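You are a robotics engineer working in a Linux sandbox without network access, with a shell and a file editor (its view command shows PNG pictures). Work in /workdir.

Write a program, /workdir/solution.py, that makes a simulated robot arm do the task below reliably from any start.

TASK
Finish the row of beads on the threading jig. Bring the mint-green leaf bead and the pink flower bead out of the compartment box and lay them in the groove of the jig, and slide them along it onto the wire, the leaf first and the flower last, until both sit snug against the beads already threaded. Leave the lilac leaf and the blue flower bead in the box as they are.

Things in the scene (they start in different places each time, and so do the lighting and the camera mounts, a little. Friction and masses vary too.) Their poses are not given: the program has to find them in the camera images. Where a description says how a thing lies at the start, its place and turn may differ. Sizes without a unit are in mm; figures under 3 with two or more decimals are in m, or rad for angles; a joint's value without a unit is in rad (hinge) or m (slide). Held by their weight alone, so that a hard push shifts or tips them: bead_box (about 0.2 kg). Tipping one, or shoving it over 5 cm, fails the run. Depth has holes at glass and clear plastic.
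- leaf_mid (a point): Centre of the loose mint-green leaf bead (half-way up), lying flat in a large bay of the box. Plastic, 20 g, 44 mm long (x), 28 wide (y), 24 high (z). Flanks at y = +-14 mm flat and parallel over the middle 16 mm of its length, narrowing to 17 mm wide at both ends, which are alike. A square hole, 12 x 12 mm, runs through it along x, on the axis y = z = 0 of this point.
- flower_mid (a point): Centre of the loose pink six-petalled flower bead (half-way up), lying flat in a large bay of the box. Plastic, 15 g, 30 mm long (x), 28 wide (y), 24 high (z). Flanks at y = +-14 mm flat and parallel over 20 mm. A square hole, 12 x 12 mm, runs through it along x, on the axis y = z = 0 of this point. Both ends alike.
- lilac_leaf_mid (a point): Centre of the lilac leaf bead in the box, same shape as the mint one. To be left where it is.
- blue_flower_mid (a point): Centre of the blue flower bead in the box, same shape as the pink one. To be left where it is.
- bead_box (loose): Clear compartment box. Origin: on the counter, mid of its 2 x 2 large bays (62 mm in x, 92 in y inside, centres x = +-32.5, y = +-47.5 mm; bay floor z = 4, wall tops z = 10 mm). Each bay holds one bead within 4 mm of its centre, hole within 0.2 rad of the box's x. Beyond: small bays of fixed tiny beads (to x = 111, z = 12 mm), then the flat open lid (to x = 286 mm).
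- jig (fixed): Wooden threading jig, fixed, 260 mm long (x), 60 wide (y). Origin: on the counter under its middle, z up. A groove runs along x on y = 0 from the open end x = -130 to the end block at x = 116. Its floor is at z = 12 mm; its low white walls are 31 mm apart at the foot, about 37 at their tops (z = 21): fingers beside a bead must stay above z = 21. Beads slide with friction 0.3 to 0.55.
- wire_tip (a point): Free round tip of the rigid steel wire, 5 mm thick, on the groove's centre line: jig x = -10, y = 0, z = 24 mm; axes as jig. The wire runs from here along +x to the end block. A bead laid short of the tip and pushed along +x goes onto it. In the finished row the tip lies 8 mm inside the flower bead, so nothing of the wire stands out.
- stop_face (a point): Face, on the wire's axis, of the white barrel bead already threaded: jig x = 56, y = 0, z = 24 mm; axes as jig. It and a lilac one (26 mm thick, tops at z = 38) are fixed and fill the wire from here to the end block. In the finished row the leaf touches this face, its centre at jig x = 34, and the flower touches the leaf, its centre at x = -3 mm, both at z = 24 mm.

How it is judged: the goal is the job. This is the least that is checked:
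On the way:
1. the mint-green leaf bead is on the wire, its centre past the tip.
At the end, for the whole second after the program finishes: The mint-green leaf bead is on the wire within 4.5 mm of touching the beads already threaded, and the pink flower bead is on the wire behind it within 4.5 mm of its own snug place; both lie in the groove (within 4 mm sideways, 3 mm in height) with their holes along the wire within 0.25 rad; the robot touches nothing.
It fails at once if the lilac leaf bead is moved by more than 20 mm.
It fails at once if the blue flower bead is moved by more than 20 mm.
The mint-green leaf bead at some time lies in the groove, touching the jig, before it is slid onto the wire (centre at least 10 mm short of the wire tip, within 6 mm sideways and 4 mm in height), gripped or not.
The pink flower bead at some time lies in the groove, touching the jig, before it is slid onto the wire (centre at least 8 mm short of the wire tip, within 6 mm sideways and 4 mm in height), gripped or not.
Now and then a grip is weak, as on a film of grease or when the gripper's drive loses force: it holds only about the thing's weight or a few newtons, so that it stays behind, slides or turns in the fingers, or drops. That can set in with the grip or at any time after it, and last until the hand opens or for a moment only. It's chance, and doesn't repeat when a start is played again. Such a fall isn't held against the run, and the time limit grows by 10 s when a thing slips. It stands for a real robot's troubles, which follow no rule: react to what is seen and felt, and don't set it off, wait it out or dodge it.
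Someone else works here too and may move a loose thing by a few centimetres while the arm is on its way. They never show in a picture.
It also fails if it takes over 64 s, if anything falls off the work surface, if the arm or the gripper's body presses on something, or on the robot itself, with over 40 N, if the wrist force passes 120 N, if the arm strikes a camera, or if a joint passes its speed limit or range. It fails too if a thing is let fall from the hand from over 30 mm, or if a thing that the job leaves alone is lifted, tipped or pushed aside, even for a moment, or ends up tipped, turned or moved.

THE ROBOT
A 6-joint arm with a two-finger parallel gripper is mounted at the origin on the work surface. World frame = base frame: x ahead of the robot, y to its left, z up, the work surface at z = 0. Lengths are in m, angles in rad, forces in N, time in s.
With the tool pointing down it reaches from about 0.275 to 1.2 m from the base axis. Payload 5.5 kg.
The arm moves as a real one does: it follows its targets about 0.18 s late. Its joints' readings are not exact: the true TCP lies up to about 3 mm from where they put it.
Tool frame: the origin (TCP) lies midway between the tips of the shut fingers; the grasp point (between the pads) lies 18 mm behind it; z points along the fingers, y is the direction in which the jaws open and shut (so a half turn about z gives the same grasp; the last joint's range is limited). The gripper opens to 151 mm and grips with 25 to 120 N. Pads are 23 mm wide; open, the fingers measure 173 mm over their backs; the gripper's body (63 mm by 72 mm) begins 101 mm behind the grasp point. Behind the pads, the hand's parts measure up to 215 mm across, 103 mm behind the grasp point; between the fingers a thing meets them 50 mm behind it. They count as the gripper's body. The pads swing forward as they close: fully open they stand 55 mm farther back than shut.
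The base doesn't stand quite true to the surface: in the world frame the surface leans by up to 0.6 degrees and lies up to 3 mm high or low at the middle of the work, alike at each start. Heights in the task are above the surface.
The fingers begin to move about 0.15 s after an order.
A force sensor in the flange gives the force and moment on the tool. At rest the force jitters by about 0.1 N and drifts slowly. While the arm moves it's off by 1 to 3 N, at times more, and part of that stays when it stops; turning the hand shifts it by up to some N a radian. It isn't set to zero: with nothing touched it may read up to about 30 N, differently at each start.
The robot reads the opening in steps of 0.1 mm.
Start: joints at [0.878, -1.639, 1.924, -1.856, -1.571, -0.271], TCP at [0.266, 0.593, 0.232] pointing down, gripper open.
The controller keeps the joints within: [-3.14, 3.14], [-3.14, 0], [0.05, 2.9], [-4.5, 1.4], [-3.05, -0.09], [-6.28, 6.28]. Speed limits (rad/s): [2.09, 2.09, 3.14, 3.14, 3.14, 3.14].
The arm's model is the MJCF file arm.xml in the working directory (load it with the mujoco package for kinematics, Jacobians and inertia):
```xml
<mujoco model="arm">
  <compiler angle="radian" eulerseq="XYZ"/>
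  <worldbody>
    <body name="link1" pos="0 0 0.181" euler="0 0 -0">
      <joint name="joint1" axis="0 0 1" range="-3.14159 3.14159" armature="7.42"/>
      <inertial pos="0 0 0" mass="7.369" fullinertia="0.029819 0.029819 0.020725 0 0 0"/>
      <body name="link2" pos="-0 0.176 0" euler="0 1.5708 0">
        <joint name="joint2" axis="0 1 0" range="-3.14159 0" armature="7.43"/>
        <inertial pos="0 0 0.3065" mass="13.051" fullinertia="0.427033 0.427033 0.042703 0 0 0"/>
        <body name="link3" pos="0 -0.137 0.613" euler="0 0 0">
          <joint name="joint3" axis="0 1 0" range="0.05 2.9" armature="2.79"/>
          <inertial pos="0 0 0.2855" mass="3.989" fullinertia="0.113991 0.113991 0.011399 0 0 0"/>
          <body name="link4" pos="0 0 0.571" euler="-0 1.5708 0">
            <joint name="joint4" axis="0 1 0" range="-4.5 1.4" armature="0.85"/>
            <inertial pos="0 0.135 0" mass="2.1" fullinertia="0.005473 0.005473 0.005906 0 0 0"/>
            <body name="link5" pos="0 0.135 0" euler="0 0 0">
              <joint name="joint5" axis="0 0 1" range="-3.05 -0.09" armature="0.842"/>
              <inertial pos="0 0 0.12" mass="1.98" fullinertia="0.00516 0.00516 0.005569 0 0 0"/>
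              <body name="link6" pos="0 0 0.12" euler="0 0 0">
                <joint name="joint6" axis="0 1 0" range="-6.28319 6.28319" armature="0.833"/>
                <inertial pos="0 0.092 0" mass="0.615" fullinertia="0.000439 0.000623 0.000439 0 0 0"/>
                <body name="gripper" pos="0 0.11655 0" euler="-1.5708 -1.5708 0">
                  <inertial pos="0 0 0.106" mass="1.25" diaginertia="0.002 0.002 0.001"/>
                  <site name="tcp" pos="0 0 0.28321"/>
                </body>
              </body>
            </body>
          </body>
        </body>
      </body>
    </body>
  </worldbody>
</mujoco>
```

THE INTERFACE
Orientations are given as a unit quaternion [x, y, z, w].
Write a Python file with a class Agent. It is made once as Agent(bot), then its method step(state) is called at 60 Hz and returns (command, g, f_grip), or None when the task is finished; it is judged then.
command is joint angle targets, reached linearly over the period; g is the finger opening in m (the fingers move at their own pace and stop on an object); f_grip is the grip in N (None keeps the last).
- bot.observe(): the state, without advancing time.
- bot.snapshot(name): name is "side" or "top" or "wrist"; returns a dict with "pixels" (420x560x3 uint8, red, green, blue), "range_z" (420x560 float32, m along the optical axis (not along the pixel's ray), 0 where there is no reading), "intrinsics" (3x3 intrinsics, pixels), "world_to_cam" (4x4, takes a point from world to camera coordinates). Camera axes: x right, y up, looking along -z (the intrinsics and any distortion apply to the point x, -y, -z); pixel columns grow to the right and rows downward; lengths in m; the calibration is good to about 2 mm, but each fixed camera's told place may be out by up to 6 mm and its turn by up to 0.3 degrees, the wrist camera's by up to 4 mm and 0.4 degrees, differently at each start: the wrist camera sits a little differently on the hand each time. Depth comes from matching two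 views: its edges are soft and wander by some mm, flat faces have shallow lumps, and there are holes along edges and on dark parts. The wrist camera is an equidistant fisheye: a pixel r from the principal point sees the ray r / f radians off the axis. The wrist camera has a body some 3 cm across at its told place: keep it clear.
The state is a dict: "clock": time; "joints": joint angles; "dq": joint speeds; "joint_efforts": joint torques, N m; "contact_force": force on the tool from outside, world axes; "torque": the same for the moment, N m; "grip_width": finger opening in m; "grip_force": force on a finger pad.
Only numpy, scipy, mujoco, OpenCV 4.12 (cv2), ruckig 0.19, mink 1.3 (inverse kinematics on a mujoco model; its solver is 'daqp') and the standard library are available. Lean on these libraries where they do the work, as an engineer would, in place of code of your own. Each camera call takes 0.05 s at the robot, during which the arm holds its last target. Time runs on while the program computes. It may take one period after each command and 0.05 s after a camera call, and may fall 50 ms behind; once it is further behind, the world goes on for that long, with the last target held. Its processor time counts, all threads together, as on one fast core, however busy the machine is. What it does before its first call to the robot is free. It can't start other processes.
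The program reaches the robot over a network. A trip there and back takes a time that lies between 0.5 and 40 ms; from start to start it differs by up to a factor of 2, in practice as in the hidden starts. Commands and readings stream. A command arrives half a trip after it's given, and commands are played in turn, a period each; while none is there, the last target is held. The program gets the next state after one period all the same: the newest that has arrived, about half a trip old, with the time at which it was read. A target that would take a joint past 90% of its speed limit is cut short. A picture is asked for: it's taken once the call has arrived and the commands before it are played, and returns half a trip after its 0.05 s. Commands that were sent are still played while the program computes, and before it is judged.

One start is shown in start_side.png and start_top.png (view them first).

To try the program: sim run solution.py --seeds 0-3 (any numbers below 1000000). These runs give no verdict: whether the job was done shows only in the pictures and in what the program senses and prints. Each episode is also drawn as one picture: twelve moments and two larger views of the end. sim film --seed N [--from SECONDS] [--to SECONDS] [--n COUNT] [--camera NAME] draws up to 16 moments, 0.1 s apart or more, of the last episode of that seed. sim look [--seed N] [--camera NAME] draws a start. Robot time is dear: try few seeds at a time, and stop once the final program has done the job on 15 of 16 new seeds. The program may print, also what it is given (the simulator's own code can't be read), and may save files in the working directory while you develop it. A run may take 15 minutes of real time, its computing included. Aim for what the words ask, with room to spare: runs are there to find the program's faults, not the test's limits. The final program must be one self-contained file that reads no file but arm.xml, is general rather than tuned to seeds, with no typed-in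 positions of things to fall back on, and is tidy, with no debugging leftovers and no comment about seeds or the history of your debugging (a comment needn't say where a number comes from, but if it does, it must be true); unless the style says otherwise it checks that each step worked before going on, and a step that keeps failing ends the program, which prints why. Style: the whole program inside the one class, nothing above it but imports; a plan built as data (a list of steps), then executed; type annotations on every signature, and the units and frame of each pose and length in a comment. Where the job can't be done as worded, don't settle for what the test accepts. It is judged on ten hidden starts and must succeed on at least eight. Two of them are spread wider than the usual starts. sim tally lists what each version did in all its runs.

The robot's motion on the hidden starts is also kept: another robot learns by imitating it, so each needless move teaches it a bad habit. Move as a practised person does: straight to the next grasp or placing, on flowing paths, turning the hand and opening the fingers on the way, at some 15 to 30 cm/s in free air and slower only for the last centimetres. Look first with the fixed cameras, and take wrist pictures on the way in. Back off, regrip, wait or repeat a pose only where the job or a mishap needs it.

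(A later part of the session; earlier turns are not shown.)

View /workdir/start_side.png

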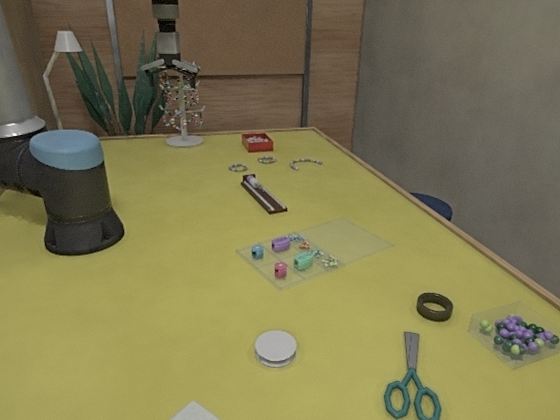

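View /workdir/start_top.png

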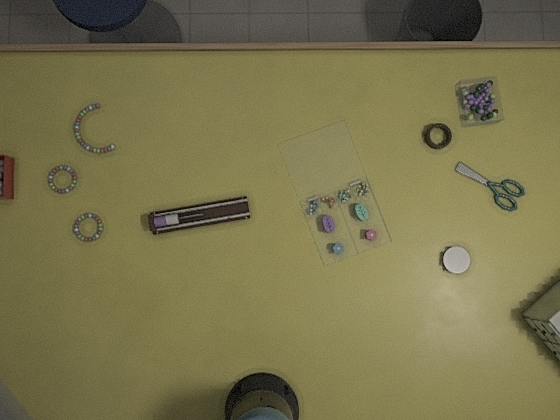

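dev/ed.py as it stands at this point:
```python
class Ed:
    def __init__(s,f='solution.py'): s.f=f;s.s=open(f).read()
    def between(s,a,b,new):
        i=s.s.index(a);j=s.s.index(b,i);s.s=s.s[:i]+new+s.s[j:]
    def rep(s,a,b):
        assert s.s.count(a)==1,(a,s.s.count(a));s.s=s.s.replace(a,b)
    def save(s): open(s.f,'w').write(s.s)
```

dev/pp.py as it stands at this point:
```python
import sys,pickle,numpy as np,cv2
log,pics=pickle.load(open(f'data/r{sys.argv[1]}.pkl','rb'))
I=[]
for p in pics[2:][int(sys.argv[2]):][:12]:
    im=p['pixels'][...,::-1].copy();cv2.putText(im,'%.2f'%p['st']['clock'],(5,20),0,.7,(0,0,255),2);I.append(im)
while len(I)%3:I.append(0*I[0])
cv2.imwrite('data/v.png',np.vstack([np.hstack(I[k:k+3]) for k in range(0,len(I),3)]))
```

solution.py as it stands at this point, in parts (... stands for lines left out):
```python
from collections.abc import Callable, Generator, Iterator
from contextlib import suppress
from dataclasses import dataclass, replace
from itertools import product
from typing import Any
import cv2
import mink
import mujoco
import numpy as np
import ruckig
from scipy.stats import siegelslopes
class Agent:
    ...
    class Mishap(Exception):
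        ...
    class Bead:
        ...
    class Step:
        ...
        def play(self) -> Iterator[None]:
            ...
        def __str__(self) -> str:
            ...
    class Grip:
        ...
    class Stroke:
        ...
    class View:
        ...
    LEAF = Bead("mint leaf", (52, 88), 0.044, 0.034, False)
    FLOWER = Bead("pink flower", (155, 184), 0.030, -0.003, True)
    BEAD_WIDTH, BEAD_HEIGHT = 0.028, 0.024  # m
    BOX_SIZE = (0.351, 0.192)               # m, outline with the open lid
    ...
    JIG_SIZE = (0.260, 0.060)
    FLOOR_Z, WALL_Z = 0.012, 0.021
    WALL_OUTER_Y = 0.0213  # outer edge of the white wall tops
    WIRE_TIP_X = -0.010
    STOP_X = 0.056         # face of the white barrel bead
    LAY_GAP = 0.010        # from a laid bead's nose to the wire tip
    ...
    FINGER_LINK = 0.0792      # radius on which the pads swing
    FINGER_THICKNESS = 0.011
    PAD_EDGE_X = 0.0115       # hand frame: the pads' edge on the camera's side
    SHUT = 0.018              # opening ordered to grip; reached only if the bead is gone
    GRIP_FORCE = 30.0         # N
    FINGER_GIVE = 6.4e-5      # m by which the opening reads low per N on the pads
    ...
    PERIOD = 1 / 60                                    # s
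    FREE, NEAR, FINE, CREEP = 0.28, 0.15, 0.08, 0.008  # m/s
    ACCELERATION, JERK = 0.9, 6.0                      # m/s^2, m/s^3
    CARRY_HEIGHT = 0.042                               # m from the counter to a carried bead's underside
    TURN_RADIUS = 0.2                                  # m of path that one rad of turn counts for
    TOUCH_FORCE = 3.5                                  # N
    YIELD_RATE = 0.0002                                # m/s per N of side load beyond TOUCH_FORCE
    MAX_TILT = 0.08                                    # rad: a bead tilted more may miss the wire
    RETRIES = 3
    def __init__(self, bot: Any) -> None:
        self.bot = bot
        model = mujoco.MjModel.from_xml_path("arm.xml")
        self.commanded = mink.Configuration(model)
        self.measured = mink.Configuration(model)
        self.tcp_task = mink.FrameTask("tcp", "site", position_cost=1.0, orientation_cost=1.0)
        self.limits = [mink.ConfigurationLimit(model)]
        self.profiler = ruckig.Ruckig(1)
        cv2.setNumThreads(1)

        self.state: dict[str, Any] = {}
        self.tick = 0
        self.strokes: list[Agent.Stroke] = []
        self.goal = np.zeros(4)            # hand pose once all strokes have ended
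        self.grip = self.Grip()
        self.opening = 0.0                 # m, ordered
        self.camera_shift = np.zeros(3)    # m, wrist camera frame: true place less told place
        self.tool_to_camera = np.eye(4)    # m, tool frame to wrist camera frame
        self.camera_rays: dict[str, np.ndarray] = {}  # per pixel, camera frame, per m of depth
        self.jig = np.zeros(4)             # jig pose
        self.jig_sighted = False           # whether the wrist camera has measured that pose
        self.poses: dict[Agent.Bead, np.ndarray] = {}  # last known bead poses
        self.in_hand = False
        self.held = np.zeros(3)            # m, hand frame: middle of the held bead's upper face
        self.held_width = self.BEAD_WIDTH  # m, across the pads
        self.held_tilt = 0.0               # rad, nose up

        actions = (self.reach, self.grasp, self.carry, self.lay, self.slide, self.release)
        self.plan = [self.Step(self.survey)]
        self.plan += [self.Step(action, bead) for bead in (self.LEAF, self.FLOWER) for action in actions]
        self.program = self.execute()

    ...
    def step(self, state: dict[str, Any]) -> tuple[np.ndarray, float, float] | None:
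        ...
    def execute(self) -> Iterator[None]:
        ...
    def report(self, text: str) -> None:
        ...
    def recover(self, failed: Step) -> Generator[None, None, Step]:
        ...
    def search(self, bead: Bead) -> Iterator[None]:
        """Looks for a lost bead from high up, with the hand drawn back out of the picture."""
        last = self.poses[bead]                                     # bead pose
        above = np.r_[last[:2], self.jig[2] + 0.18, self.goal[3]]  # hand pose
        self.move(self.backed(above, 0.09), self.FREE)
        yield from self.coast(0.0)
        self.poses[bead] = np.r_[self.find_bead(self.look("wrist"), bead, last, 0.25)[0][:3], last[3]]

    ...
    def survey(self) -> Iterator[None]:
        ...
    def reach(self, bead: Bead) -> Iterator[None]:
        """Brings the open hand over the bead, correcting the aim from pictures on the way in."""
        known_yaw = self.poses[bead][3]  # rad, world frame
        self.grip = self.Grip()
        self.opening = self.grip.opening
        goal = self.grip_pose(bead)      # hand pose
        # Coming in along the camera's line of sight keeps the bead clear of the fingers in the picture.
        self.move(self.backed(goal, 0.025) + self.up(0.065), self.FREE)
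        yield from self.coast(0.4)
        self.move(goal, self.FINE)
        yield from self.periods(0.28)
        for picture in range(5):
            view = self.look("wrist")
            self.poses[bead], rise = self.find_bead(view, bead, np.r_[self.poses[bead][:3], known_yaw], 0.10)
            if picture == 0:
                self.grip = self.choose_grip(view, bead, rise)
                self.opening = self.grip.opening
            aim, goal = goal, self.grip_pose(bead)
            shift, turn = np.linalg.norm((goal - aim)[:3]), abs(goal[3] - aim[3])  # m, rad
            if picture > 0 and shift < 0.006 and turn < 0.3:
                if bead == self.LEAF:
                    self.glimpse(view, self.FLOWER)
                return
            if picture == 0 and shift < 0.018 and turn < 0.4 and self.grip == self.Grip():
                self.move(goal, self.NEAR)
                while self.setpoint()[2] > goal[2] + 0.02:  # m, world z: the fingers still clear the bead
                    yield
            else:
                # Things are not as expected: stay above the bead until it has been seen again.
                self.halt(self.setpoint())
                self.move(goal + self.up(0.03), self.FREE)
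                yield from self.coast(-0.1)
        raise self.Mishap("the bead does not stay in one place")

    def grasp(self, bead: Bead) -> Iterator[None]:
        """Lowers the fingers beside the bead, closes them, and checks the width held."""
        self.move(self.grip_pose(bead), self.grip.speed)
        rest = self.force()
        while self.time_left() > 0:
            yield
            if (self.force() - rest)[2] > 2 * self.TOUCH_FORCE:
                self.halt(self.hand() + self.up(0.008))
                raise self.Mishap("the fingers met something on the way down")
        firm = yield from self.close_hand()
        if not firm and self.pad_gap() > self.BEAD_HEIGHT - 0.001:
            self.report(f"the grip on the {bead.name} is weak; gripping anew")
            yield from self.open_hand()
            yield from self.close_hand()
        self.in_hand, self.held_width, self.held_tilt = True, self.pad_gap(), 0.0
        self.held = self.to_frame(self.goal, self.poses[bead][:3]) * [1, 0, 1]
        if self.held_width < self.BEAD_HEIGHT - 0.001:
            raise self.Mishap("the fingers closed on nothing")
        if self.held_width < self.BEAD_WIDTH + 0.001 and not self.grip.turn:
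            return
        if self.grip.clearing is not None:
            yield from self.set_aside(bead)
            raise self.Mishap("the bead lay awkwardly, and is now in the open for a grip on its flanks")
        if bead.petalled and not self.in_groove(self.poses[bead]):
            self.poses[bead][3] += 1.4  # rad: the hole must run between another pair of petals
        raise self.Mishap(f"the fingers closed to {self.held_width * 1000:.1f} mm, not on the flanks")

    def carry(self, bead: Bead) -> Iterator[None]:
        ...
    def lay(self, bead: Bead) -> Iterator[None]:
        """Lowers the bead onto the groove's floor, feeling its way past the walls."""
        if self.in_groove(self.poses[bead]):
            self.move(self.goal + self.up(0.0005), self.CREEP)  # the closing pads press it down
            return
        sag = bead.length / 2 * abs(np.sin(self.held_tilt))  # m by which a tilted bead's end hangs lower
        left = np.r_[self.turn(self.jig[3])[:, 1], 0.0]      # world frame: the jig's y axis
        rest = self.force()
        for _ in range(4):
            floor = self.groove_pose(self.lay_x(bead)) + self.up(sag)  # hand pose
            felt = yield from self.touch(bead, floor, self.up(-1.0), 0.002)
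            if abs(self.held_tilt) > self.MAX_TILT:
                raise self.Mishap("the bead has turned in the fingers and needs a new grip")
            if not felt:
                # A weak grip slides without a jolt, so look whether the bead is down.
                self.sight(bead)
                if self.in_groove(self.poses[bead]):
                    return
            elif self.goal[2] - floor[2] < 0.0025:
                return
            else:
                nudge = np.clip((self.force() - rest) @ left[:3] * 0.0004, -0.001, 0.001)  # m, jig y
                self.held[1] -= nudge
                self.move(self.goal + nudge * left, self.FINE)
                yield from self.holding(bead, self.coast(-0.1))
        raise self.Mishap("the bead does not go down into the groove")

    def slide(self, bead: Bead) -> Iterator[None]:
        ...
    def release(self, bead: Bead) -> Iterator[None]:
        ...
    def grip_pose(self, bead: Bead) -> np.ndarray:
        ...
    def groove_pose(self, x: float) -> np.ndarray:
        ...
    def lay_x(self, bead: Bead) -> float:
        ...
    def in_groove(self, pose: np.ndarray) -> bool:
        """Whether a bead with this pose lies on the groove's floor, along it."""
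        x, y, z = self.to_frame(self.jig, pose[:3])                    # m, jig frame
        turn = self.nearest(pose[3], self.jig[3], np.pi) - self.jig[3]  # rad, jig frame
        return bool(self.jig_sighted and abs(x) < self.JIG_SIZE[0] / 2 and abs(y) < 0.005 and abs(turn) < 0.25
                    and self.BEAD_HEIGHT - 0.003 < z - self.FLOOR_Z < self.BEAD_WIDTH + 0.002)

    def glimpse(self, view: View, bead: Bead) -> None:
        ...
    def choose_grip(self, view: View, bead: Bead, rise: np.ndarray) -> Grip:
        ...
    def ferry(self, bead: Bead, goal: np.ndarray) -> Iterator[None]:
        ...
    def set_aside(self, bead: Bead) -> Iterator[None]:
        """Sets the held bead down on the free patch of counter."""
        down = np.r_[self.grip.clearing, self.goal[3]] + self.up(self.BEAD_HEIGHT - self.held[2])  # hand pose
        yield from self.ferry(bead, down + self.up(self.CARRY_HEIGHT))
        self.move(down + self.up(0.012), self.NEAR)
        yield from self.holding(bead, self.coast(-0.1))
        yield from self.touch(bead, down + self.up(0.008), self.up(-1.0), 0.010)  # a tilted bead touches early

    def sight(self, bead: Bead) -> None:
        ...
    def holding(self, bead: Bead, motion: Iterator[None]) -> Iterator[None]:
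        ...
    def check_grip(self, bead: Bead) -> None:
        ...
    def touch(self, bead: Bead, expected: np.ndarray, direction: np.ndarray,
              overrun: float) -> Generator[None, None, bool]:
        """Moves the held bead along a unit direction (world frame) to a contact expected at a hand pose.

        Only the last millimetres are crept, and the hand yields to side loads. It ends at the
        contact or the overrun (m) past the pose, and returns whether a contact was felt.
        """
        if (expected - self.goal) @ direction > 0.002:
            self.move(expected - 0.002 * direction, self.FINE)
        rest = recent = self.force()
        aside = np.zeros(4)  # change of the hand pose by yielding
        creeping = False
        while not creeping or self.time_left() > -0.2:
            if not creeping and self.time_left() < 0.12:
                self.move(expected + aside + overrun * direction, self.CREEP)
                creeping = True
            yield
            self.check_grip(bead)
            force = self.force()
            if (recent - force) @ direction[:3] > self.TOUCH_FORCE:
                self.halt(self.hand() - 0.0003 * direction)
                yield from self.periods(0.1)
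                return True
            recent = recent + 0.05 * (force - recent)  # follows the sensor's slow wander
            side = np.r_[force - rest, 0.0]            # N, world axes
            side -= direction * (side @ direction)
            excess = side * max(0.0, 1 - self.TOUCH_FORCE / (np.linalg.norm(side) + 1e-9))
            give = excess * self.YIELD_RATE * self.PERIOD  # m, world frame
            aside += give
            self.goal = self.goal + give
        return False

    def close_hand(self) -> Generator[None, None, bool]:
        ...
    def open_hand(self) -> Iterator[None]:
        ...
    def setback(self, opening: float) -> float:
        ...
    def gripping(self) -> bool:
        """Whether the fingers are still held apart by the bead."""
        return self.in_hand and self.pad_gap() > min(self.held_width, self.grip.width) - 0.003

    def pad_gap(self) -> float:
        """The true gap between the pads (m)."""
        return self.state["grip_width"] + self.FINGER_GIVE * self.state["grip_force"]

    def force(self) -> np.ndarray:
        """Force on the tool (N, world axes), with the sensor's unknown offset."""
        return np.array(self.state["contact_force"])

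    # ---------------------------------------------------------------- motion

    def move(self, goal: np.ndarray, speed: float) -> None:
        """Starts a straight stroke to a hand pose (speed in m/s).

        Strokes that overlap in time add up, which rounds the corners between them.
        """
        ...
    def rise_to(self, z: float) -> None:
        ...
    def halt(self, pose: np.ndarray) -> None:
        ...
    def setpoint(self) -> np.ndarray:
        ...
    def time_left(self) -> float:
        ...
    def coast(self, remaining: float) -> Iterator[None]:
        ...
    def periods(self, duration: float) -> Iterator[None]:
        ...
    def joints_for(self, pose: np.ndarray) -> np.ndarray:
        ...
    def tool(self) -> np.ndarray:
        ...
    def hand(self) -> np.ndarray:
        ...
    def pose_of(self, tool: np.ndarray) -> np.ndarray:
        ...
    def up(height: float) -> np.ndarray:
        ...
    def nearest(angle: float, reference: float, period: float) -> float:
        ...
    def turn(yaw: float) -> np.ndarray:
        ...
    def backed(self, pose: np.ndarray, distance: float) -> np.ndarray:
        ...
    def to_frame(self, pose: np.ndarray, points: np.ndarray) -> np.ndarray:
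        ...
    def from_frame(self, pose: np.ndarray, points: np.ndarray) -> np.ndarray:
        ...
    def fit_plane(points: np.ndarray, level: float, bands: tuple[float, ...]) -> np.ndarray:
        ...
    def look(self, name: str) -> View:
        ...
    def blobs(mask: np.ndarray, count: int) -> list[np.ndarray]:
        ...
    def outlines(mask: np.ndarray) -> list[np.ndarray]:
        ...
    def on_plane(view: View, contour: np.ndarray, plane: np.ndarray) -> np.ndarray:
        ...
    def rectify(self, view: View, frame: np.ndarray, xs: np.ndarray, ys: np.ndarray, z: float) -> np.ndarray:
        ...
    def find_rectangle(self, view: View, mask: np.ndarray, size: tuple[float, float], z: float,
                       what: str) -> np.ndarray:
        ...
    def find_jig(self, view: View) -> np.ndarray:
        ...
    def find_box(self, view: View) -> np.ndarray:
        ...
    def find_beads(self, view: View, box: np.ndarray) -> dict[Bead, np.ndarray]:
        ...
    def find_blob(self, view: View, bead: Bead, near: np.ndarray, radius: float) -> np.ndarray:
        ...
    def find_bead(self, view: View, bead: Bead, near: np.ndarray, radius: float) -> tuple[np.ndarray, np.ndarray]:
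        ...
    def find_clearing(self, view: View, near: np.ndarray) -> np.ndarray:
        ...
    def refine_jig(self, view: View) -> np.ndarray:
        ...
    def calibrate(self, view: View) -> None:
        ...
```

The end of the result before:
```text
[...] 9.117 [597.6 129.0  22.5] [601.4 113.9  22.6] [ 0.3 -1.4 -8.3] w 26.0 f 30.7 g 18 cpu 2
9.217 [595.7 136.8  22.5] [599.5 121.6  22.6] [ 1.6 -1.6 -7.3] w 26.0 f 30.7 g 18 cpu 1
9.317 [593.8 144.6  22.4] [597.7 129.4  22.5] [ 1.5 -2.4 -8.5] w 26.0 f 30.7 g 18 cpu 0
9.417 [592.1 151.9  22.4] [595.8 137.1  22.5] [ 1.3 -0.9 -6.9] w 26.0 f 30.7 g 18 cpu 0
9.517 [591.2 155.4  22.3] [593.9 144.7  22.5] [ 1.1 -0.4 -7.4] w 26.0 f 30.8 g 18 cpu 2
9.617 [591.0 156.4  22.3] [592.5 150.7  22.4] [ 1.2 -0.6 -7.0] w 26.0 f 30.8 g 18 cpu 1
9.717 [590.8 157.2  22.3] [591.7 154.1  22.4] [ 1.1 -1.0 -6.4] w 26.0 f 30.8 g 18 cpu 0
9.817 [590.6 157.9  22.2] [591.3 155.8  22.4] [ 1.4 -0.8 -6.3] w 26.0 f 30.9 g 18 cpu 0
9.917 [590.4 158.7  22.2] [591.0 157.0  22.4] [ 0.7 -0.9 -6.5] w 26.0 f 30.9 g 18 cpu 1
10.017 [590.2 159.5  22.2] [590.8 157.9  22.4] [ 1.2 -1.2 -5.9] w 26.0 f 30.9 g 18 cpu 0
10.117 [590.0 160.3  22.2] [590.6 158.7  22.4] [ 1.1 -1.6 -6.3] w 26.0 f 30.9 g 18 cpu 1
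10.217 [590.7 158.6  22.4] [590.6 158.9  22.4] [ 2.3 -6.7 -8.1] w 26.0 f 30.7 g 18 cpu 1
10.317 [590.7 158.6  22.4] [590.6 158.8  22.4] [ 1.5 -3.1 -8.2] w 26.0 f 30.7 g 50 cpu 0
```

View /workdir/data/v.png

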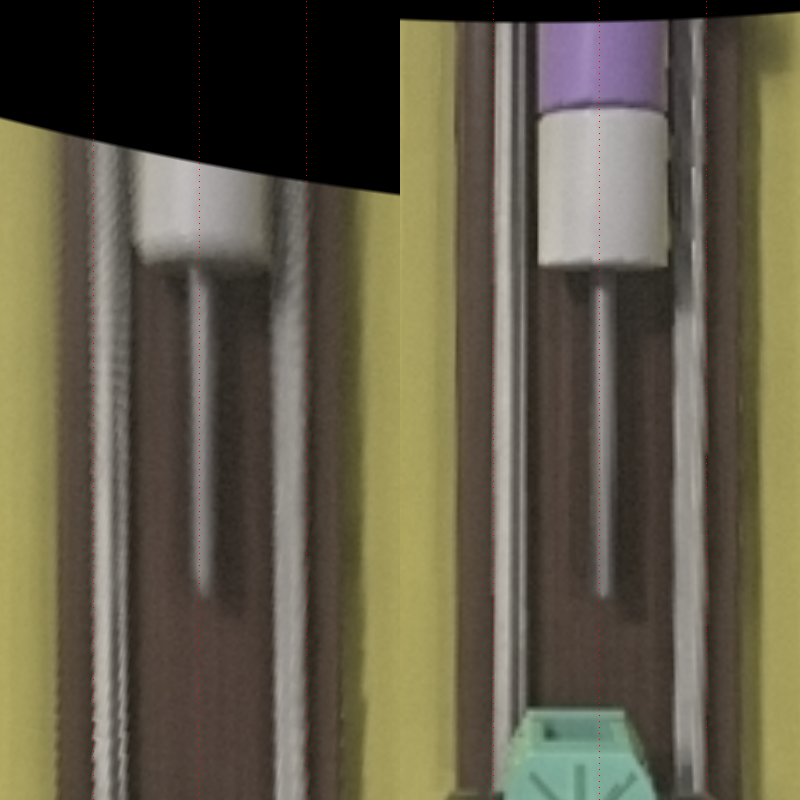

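```bash
cd /workdir; cat > dev/x.py <<'E'
from ed import Ed
e=Ed()
e.between("    def force(self)","    # ---------------------------------------------------------------- motion",'''    def tare(self) -> None:
        """Takes the force sensor's zero; the hand must be in free air."""
        self.force_zero = np.array(self.state["contact_force"])

    def force(self) -> np.ndarray:
        """Force on the tool (N, world axes)."""
        return self.state["contact_force"] - self.force_zero

''')
e.rep("        self.grip = self.Grip()\n        self.opening = 0.0 ","        self.force_zero = np.zeros(3)      # N, world axes\n        self.grip = self.Grip()\n        self.opening = 0.0 ")
e.rep("        rest = self.force()\n        while self.time_left() > 0:","        self.tare()\n        while self.time_left() > 0:")
e.rep("(self.force() - rest)[2] >","self.force()[2] >")
e.rep("        rest = self.force()\n        for _ in range(4):","        self.tare()\n        for _ in range(4):")
e.rep("(self.force() - rest) @ left","self.force() @ left")
e.rep("        rest = recent = self.force()\n","        recent = self.force()\n")
e.rep('''            side = np.r_[force - rest, 0.0]            # N, world axes
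            side -= direction * (side @ direction)
''','''            side = np.r_[force, 0.0] - direction * (force @ direction[:3])  # N, world axes
''')
e.rep("        yield from self.touch(bead, down + self.up(0.008)","        self.tare()\n        yield from self.touch(bead, down + self.up(0.008)")
e.rep("        last = self.poses[bead]                                     # bead pose","        last = self.poses[bead]                                    # bead pose")
e.rep("pose[:3])                    # m, jig frame","pose[:3])                     # m, jig frame")
e.save()
E
python dev/x.py; grep -n "rest\b" solution.py; sim run solution.py --seeds 200-203
```

```text
347:            pose[3] = self.nearest(pose[3] + self.grip.turn, handy, np.pi)
363:        turn = self.nearest(pose[3], self.jig[3], np.pi) - self.jig[3]  # rad, jig frame
588:        return np.r_[tool[:3, 3], self.nearest(np.arctan2(tool[1, 0], tool[0, 0]), self.goal[3], 2 * np.pi)]
598:    def nearest(angle: float, reference: float, period: float) -> float:
599:        """The angle, give or take whole periods, that is nearest the reference (all rad)."""
708:        jig[3] = self.nearest(jig[3], self.goal[3], 2 * np.pi)
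767:            yaw = self.nearest(np.angle(radii @ np.exp(6j * angles)) / 6, near[3], np.pi / 3)
773:        """The point of bare counter (m, world frame) nearest a pose that has room for an open hand."""
807:        face = np.sort(barrel)[15]  # m, jig x; the nearest few may be noise
seed 200: ran (19.59 s)
  peaks (forces smoothed over 0.04 s; joint_speed as a share of its limit): {'wrist_N': 10.07, 'joint_speed': 0.34}
  printed:
    10.0 s: mint leaf threaded, lying flat, seen 0.3 mm from its place
    17.8 s: pink flower threaded, lying flat, seen 0.6 mm from its place
    17.8 s: done: both beads are snug on the wire
seed 201: ran (19.72 s)
  peaks (forces smoothed over 0.04 s; joint_speed as a share of its limit): {'wrist_N': 12.35, 'joint_speed': 0.35}
  printed:
    10.2 s: mint leaf threaded, lying flat, seen 0.4 mm from its place
    18.0 s: pink flower threaded, lying flat, seen 0.1 mm from its place
    18.0 s: done: both beads are snug on the wire
seed 202: ran (19.21 s)
  peaks (forces smoothed over 0.04 s; joint_speed as a share of its limit): {'wrist_N': 9.98, 'joint_speed': 0.33}
  printed:
    9.8 s: mint leaf threaded, lying flat, seen 0.6 mm from its place
    17.5 s: pink flower threaded, lying flat, seen 0.2 mm from its place
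    17.5 s: done: both beads are snug on the wire
seed 203: ran (20.2 s)
  peaks (forces smoothed over 0.04 s; joint_speed as a share of its limit): {'wrist_N': 13.14, 'joint_speed': 0.4}
  printed:
    10.5 s: mint leaf threaded, lying flat, seen 0.3 mm from its place
    18.4 s: pink flower threaded, lying flat, seen 0.0 mm from its place
    18.4 s: done: both beads are snug on the wire
seed 200 drawn, picture: /workdir/pics/film_33_200.png
seed 201 drawn, picture: /workdir/pics/film_33_201.png
seed 202 drawn, picture: /workdir/pics/film_33_202.png
seed 203 drawn, picture: /workdir/pics/film_33_203.png
4 run
```

```bash
cd /workdir; sim run solution.py --seeds 204-209 | grep -v drawn
```

View /workdir/pics/film_33_203.png

```text
seed 204: ran (19.45 s)
  peaks (forces smoothed over 0.04 s; joint_speed as a share of its limit): {'wrist_N': 11.75, 'joint_speed': 0.34}
  printed:
    9.8 s: mint leaf threaded, lying flat, seen 0.0 mm from its place
    17.7 s: pink flower threaded, lying flat, seen 0.2 mm from its place
    17.7 s: done: both beads are snug on the wire
seed 205: ran (21.02 s)
  peaks (forces smoothed over 0.04 s; joint_speed as a share of its limit): {'wrist_N': 12.16, 'joint_speed': 0.35}
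  printed:
    10.9 s: mint leaf threaded, lying flat, seen 0.4 mm from its place
    19.3 s: pink flower threaded, lying flat, seen 0.1 mm from its place
    19.3 s: done: both beads are snug on the wire
seed 206: ran (20.02 s)
  peaks (forces smoothed over 0.04 s; joint_speed as a share of its limit): {'wrist_N': 11.1, 'joint_speed': 0.32}
  printed:
    10.6 s: mint leaf threaded, lying flat, seen 0.3 mm from its place
    18.3 s: pink flower threaded, lying flat, seen 0.6 mm from its place
    18.3 s: done: both beads are snug on the wire
seed 207: ran (21.61 s)
  peaks (forces smoothed over 0.04 s; joint_speed as a share of its limit): {'wrist_N': 10.01, 'joint_speed': 0.34}
  printed:
    10.5 s: mint leaf threaded, lying flat, seen 0.5 mm from its place
    19.9 s: pink flower threaded, lying flat, seen 0.4 mm from its place
    19.9 s: done: both beads are snug on the wire
seed 208: ran (18.82 s)
  peaks (forces smoothed over 0.04 s; joint_speed as a share of its limit): {'wrist_N': 11.77, 'joint_speed': 0.35}
  printed:
    9.5 s: mint leaf threaded, lying flat, seen 0.4 mm from its place
    17.1 s: pink flower threaded, lying flat, seen 1.0 mm from its place
    17.1 s: done: both beads are snug on the wire
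seed 209: ran (20.78 s)
  peaks (forces smoothed over 0.04 s; joint_speed as a share of its limit): {'wrist_N': 8.69, 'joint_speed': 0.33}
  printed:
    10.3 s: mint leaf threaded, lying flat, seen 0.5 mm from its place
    19.0 s: pink flower threaded, lying flat, seen 1.3 mm from its place
    19.0 s: done: both beads are snug on the wire
6 run
```

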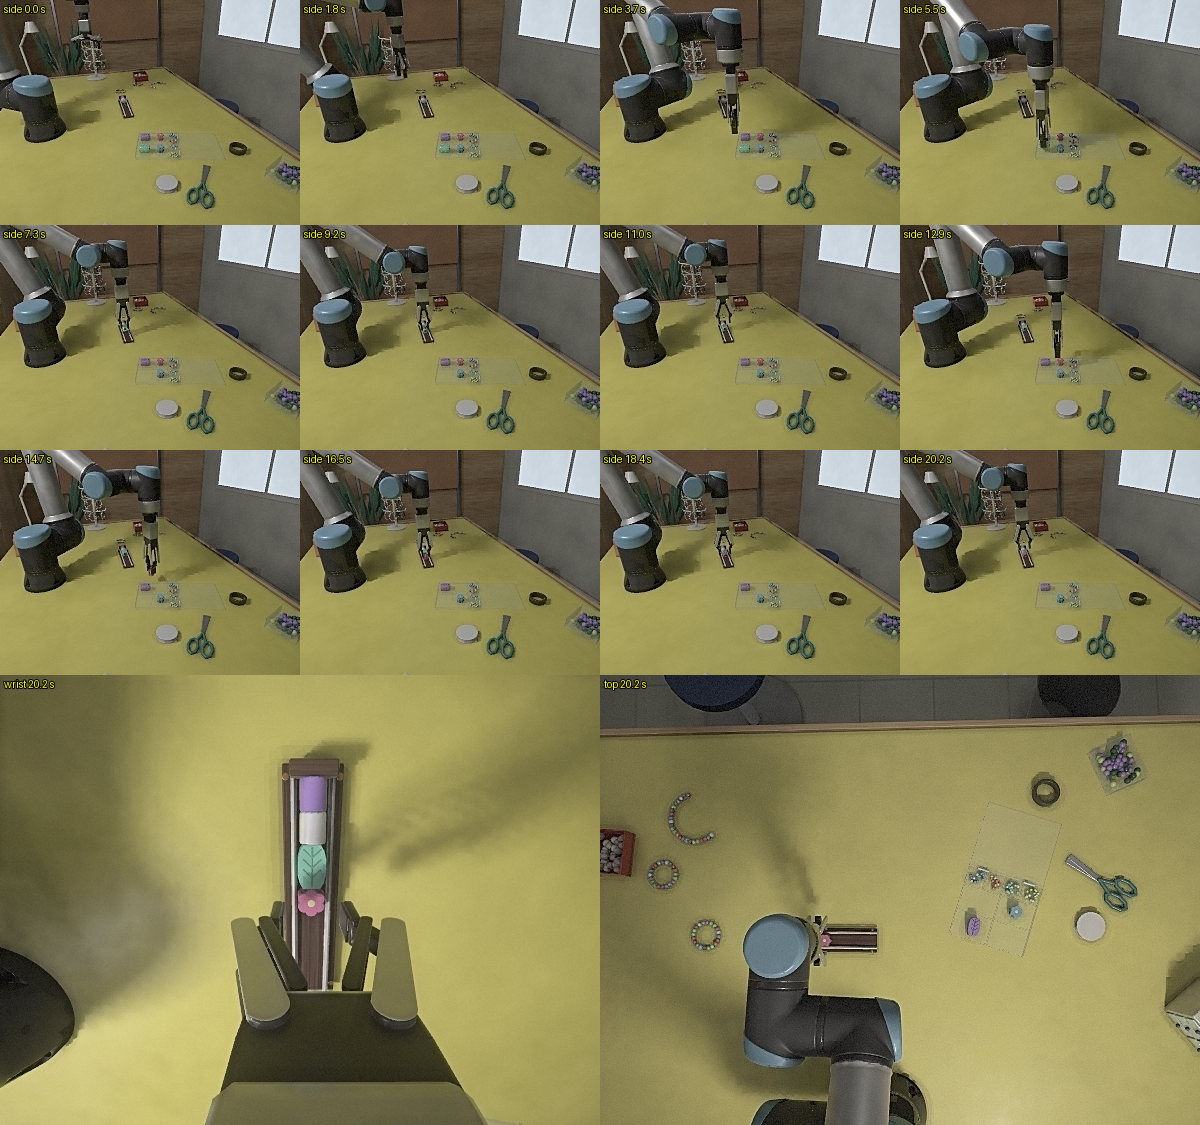

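```bash
cd /workdir; sim run solution.py --seeds 210-215 | grep -v drawn; sim tally | tail -4; python - <<'E'
import cv2,glob,numpy as np
I=[]
for s in range(200,216):
    im=cv2.imread(glob.glob(f'pics/film_*_{s}.png')[0]);a=cv2.resize(im[745:965,260:370],None,fx=1.5,fy=1.5);b=cv2.resize(im[760:1010,880:1080],(264,330))
    t=np.hstack([a,b]);cv2.putText(t,str(s),(3,20),0,.7,(0,0,255),2);I.append(t)
cv2.imwrite('data/v.png',np.vstack([np.hstack(I[k:k+4]) for k in range(0,16,4)]))
E
```

View /workdir/data/v.png

```text
seed 210: ran (18.4 s)
  peaks (forces smoothed over 0.04 s; joint_speed as a share of its limit): {'wrist_N': 11.29, 'joint_speed': 0.34}
  printed:
    9.8 s: mint leaf threaded, lying flat, seen 0.1 mm from its place
    16.6 s: pink flower threaded, lying flat, seen 0.1 mm from its place
    16.6 s: done: both beads are snug on the wire
seed 211: ran (19.93 s)
  peaks (forces smoothed over 0.04 s; joint_speed as a share of its limit): {'wrist_N': 10.66, 'joint_speed': 0.34}
  printed:
    10.3 s: mint leaf threaded, lying flat, seen 0.3 mm from its place
    18.2 s: pink flower threaded, lying flat, seen 0.8 mm from its place
    18.2 s: done: both beads are snug on the wire
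seed 212: ran (22.59 s)
  peaks (forces smoothed over 0.04 s; joint_speed as a share of its limit): {'wrist_N': 36.3, 'joint_speed': 0.3}
  printed:
    8.9 s: lay (mint leaf): the bead does not go down into the groove
    13.3 s: mint leaf threaded, lying flat, seen 0.1 mm from its place
    20.8 s: pink flower threaded, lying flat, seen 0.4 mm from its place
    20.8 s: done: both beads are snug on the wire
seed 213: ran (21.9 s)
  peaks (forces smoothed over 0.04 s; joint_speed as a share of its limit): {'wrist_N': 9.2, 'joint_speed': 0.33}
  printed:
    11.2 s: mint leaf threaded, lying flat, seen 0.3 mm from its place
    20.1 s: pink flower threaded, lying flat, seen 0.7 mm from its place
    20.1 s: done: both beads are snug on the wire
seed 214: ran (18.18 s)
  peaks (forces smoothed over 0.04 s; joint_speed as a share of its limit): {'wrist_N': 12.01, 'joint_speed': 0.31}
  printed:
    9.7 s: mint leaf threaded, lying flat, seen 0.1 mm from its place
    16.4 s: pink flower threaded, lying flat, seen 0.1 mm from its place
    16.4 s: done: both beads are snug on the wire
seed 215: ran (19.47 s)
  peaks (forces smoothed over 0.04 s; joint_speed as a share of its limit): {'wrist_N': 13.39, 'joint_speed': 0.31}
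  printed:
    10.3 s: mint leaf threaded, lying flat, seen 0.9 mm from its place
    17.7 s: pink flower threaded, lying flat, seen 0.8 mm from its place
    17.7 s: done: both beads are snug on the wire
6 run
version 9, dev/logged.py: 2 runs, on seeds 7,14; peak wrist force 11 N, highest fall 26 mm, largest shift of a thing to be left alone 9 mm
version 10, solution.py: 4 runs, on seeds 100-103; peak wrist force 12 N, highest fall 0 mm, largest shift of a thing to be left alone 0 mm
version 11, dev/logged.py: 1 runs, on seeds 100; peak wrist force 10 N, highest fall 0 mm, largest shift of a thing to be left alone 0 mm
version 12, solution.py as it stands: 16 runs, on seeds 200-215; peak wrist force 36 N, highest fall 0 mm, largest shift of a thing to be left alone 0 mm
```

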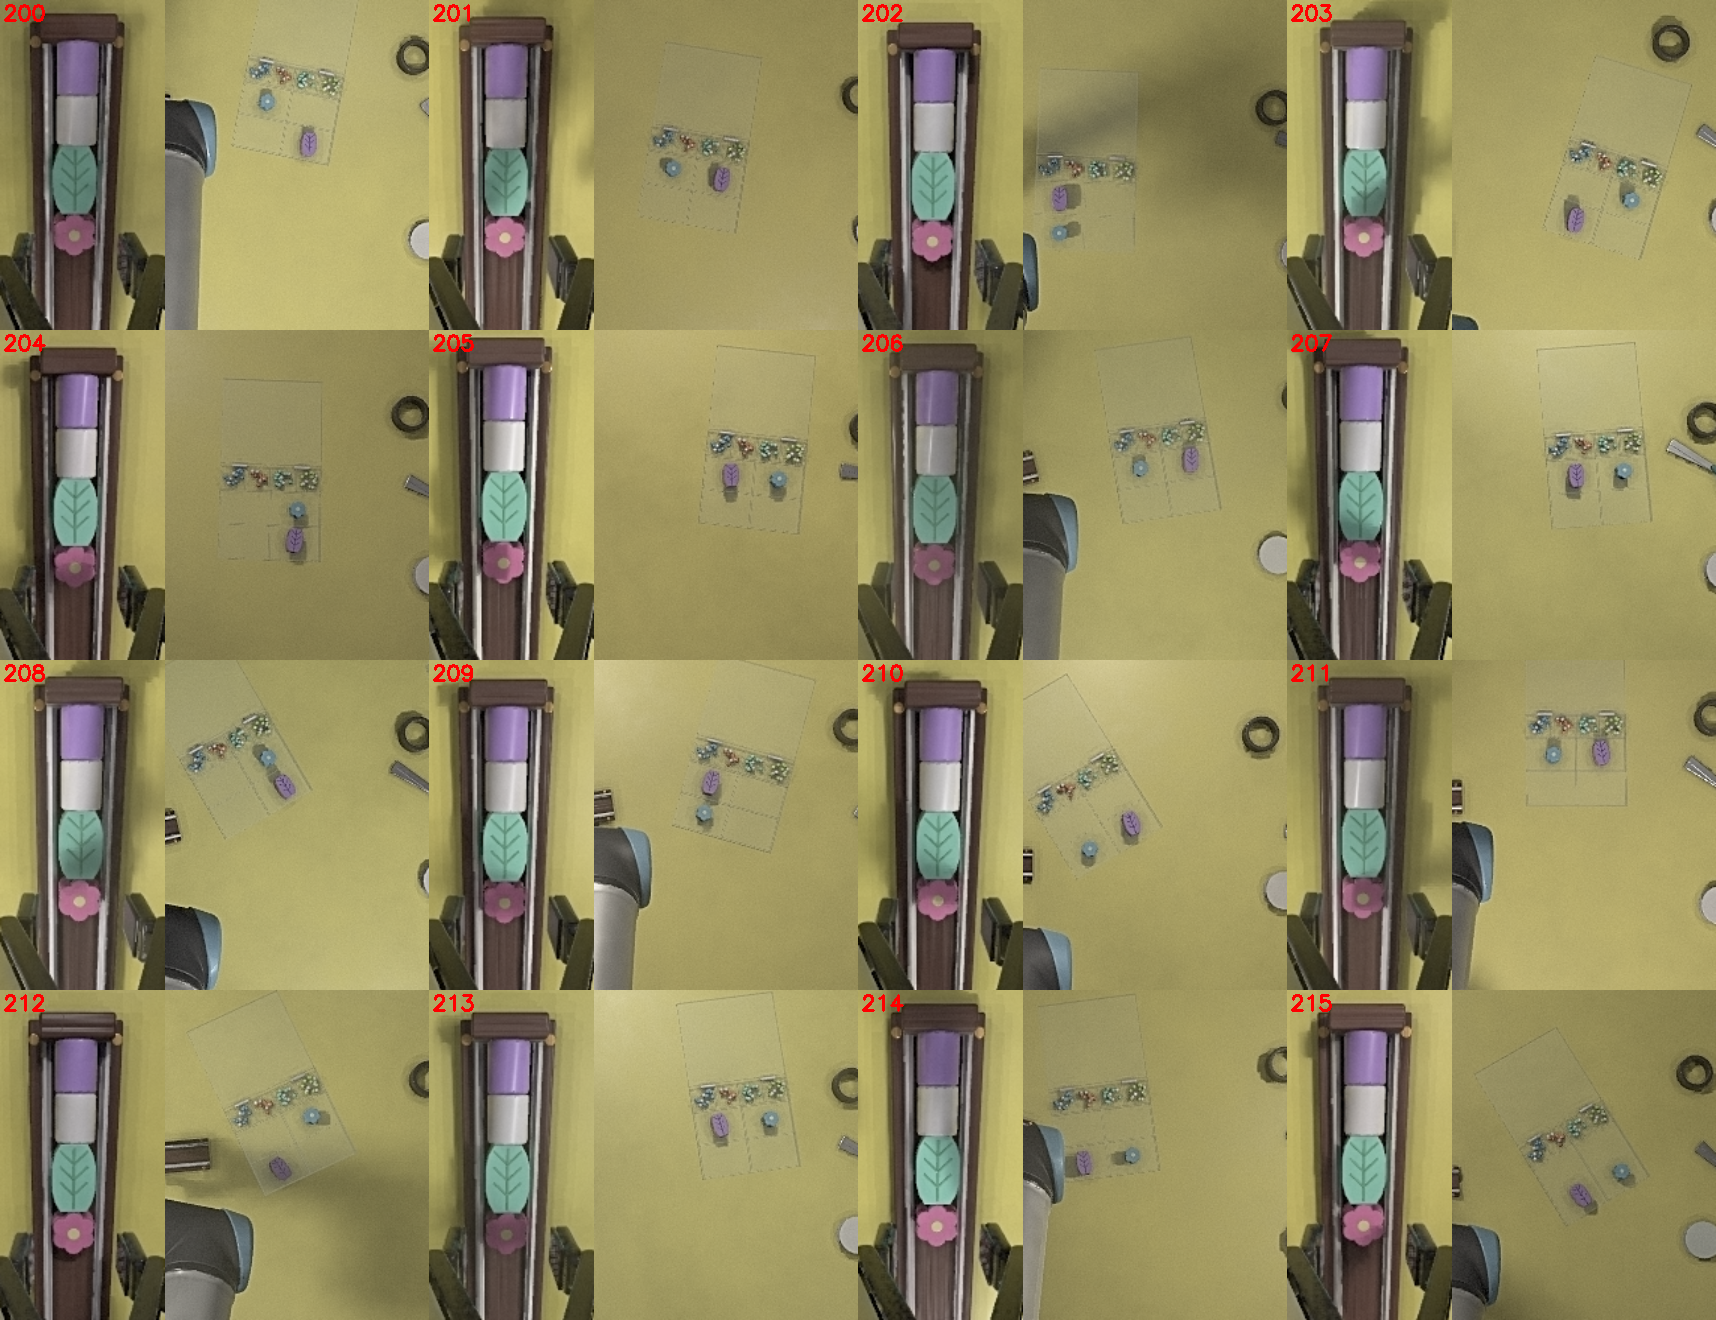

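```bash
cd /workdir; sim film --seed 212 --from 6.3 --to 9.6 --n 12 --camera wrist; cp $(ls -t pics/* | head -1) data/v.png
```

View /workdir/data/v.png

```text
picture: /workdir/pics/part_0_212.png
```

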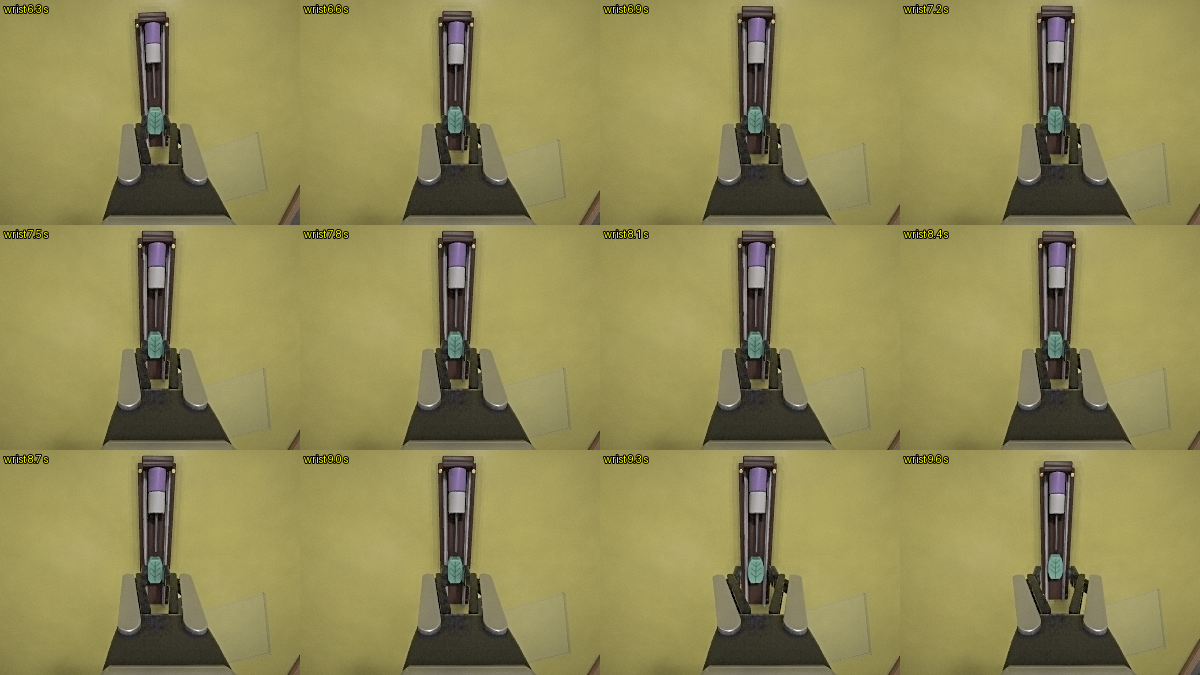

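```bash
cd /workdir; sim film --seed 212 --from 5.7 --to 9.0 --n 4 --camera wrist; python -c "
import cv2,glob,os
f=max(glob.glob('pics/part*'),key=os.path.getmtime);im=cv2.imread(f);print(im.shape);cv2.imwrite('data/v.png',cv2.resize(im,None,fx=1.4,fy=1.4,interpolation=cv2.INTER_CUBIC))"; grep -n -i -E "seed|debug|pickle|open\(" solution.py; wc -l solution.py
```

View /workdir/data/v.png

```text
picture: /workdir/pics/part_1_212.png
(900, 1200, 3)
837 solution.py
```

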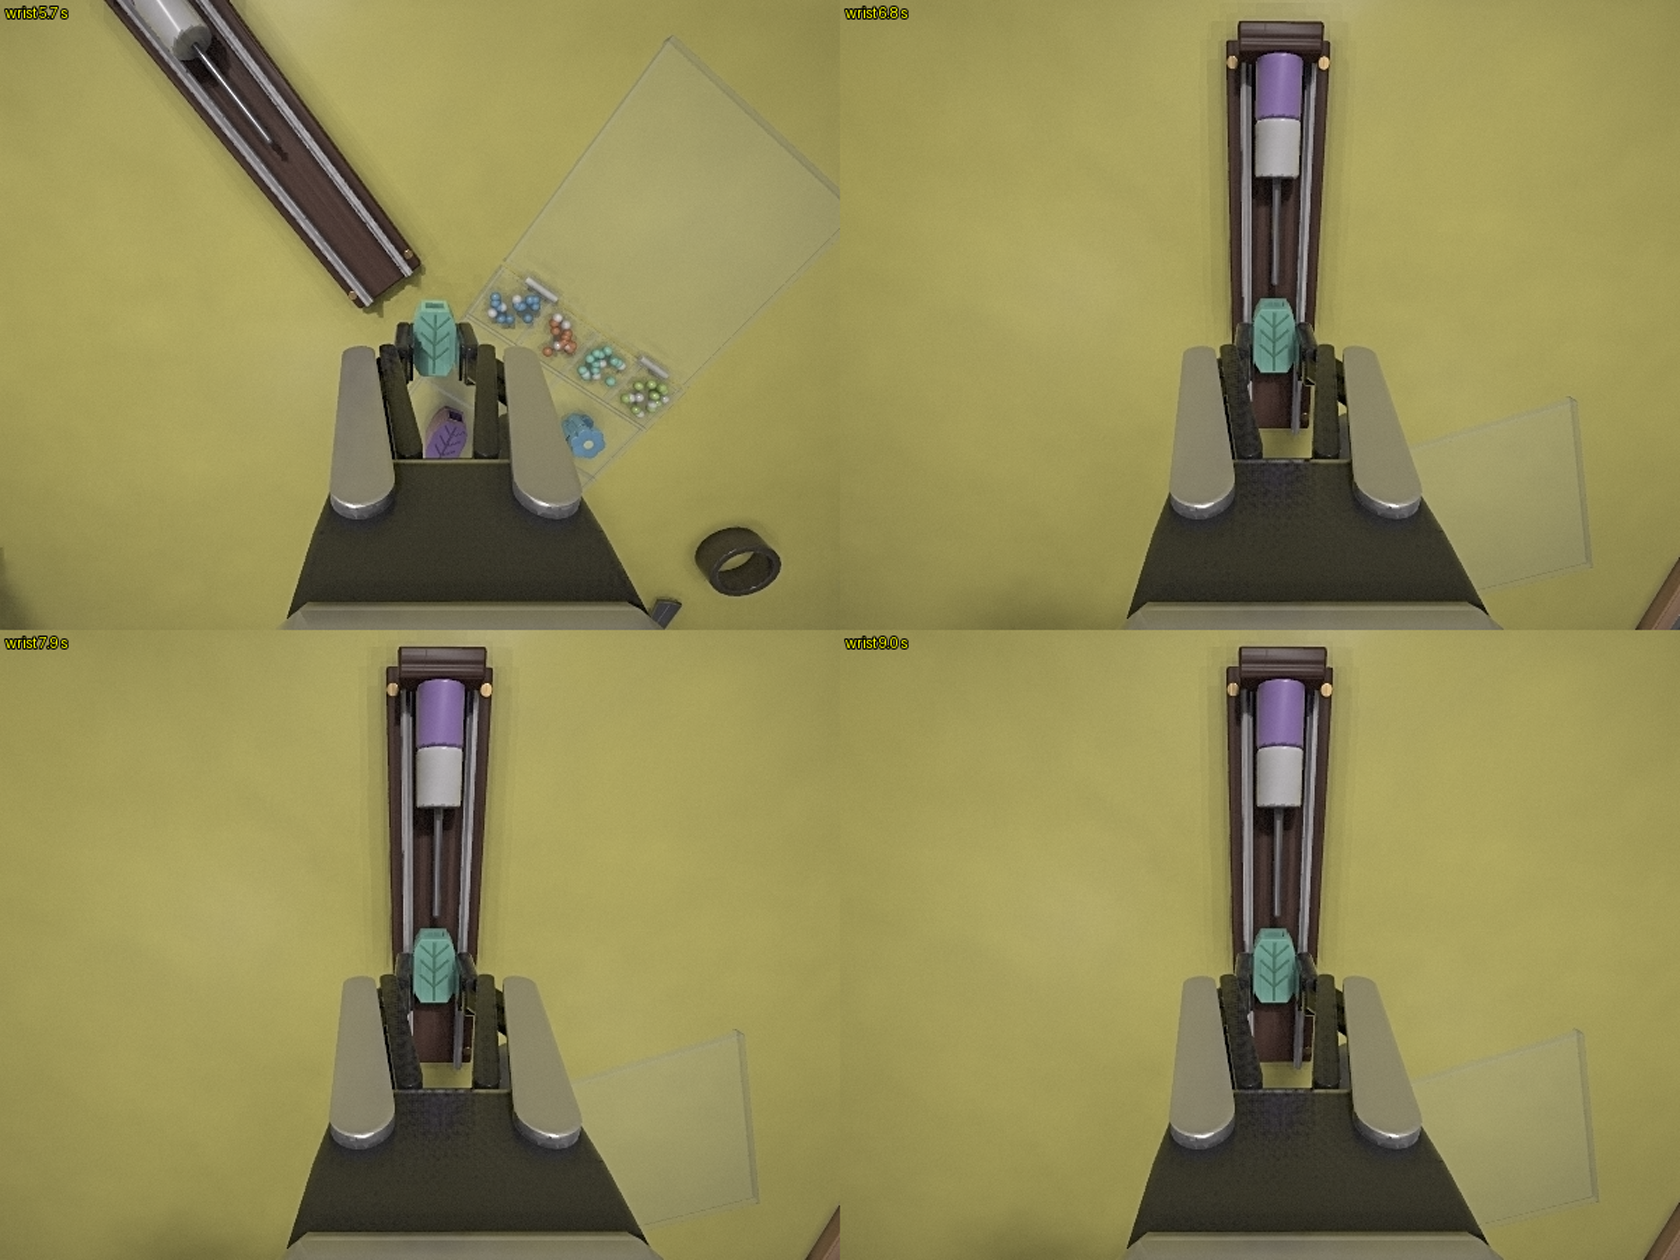

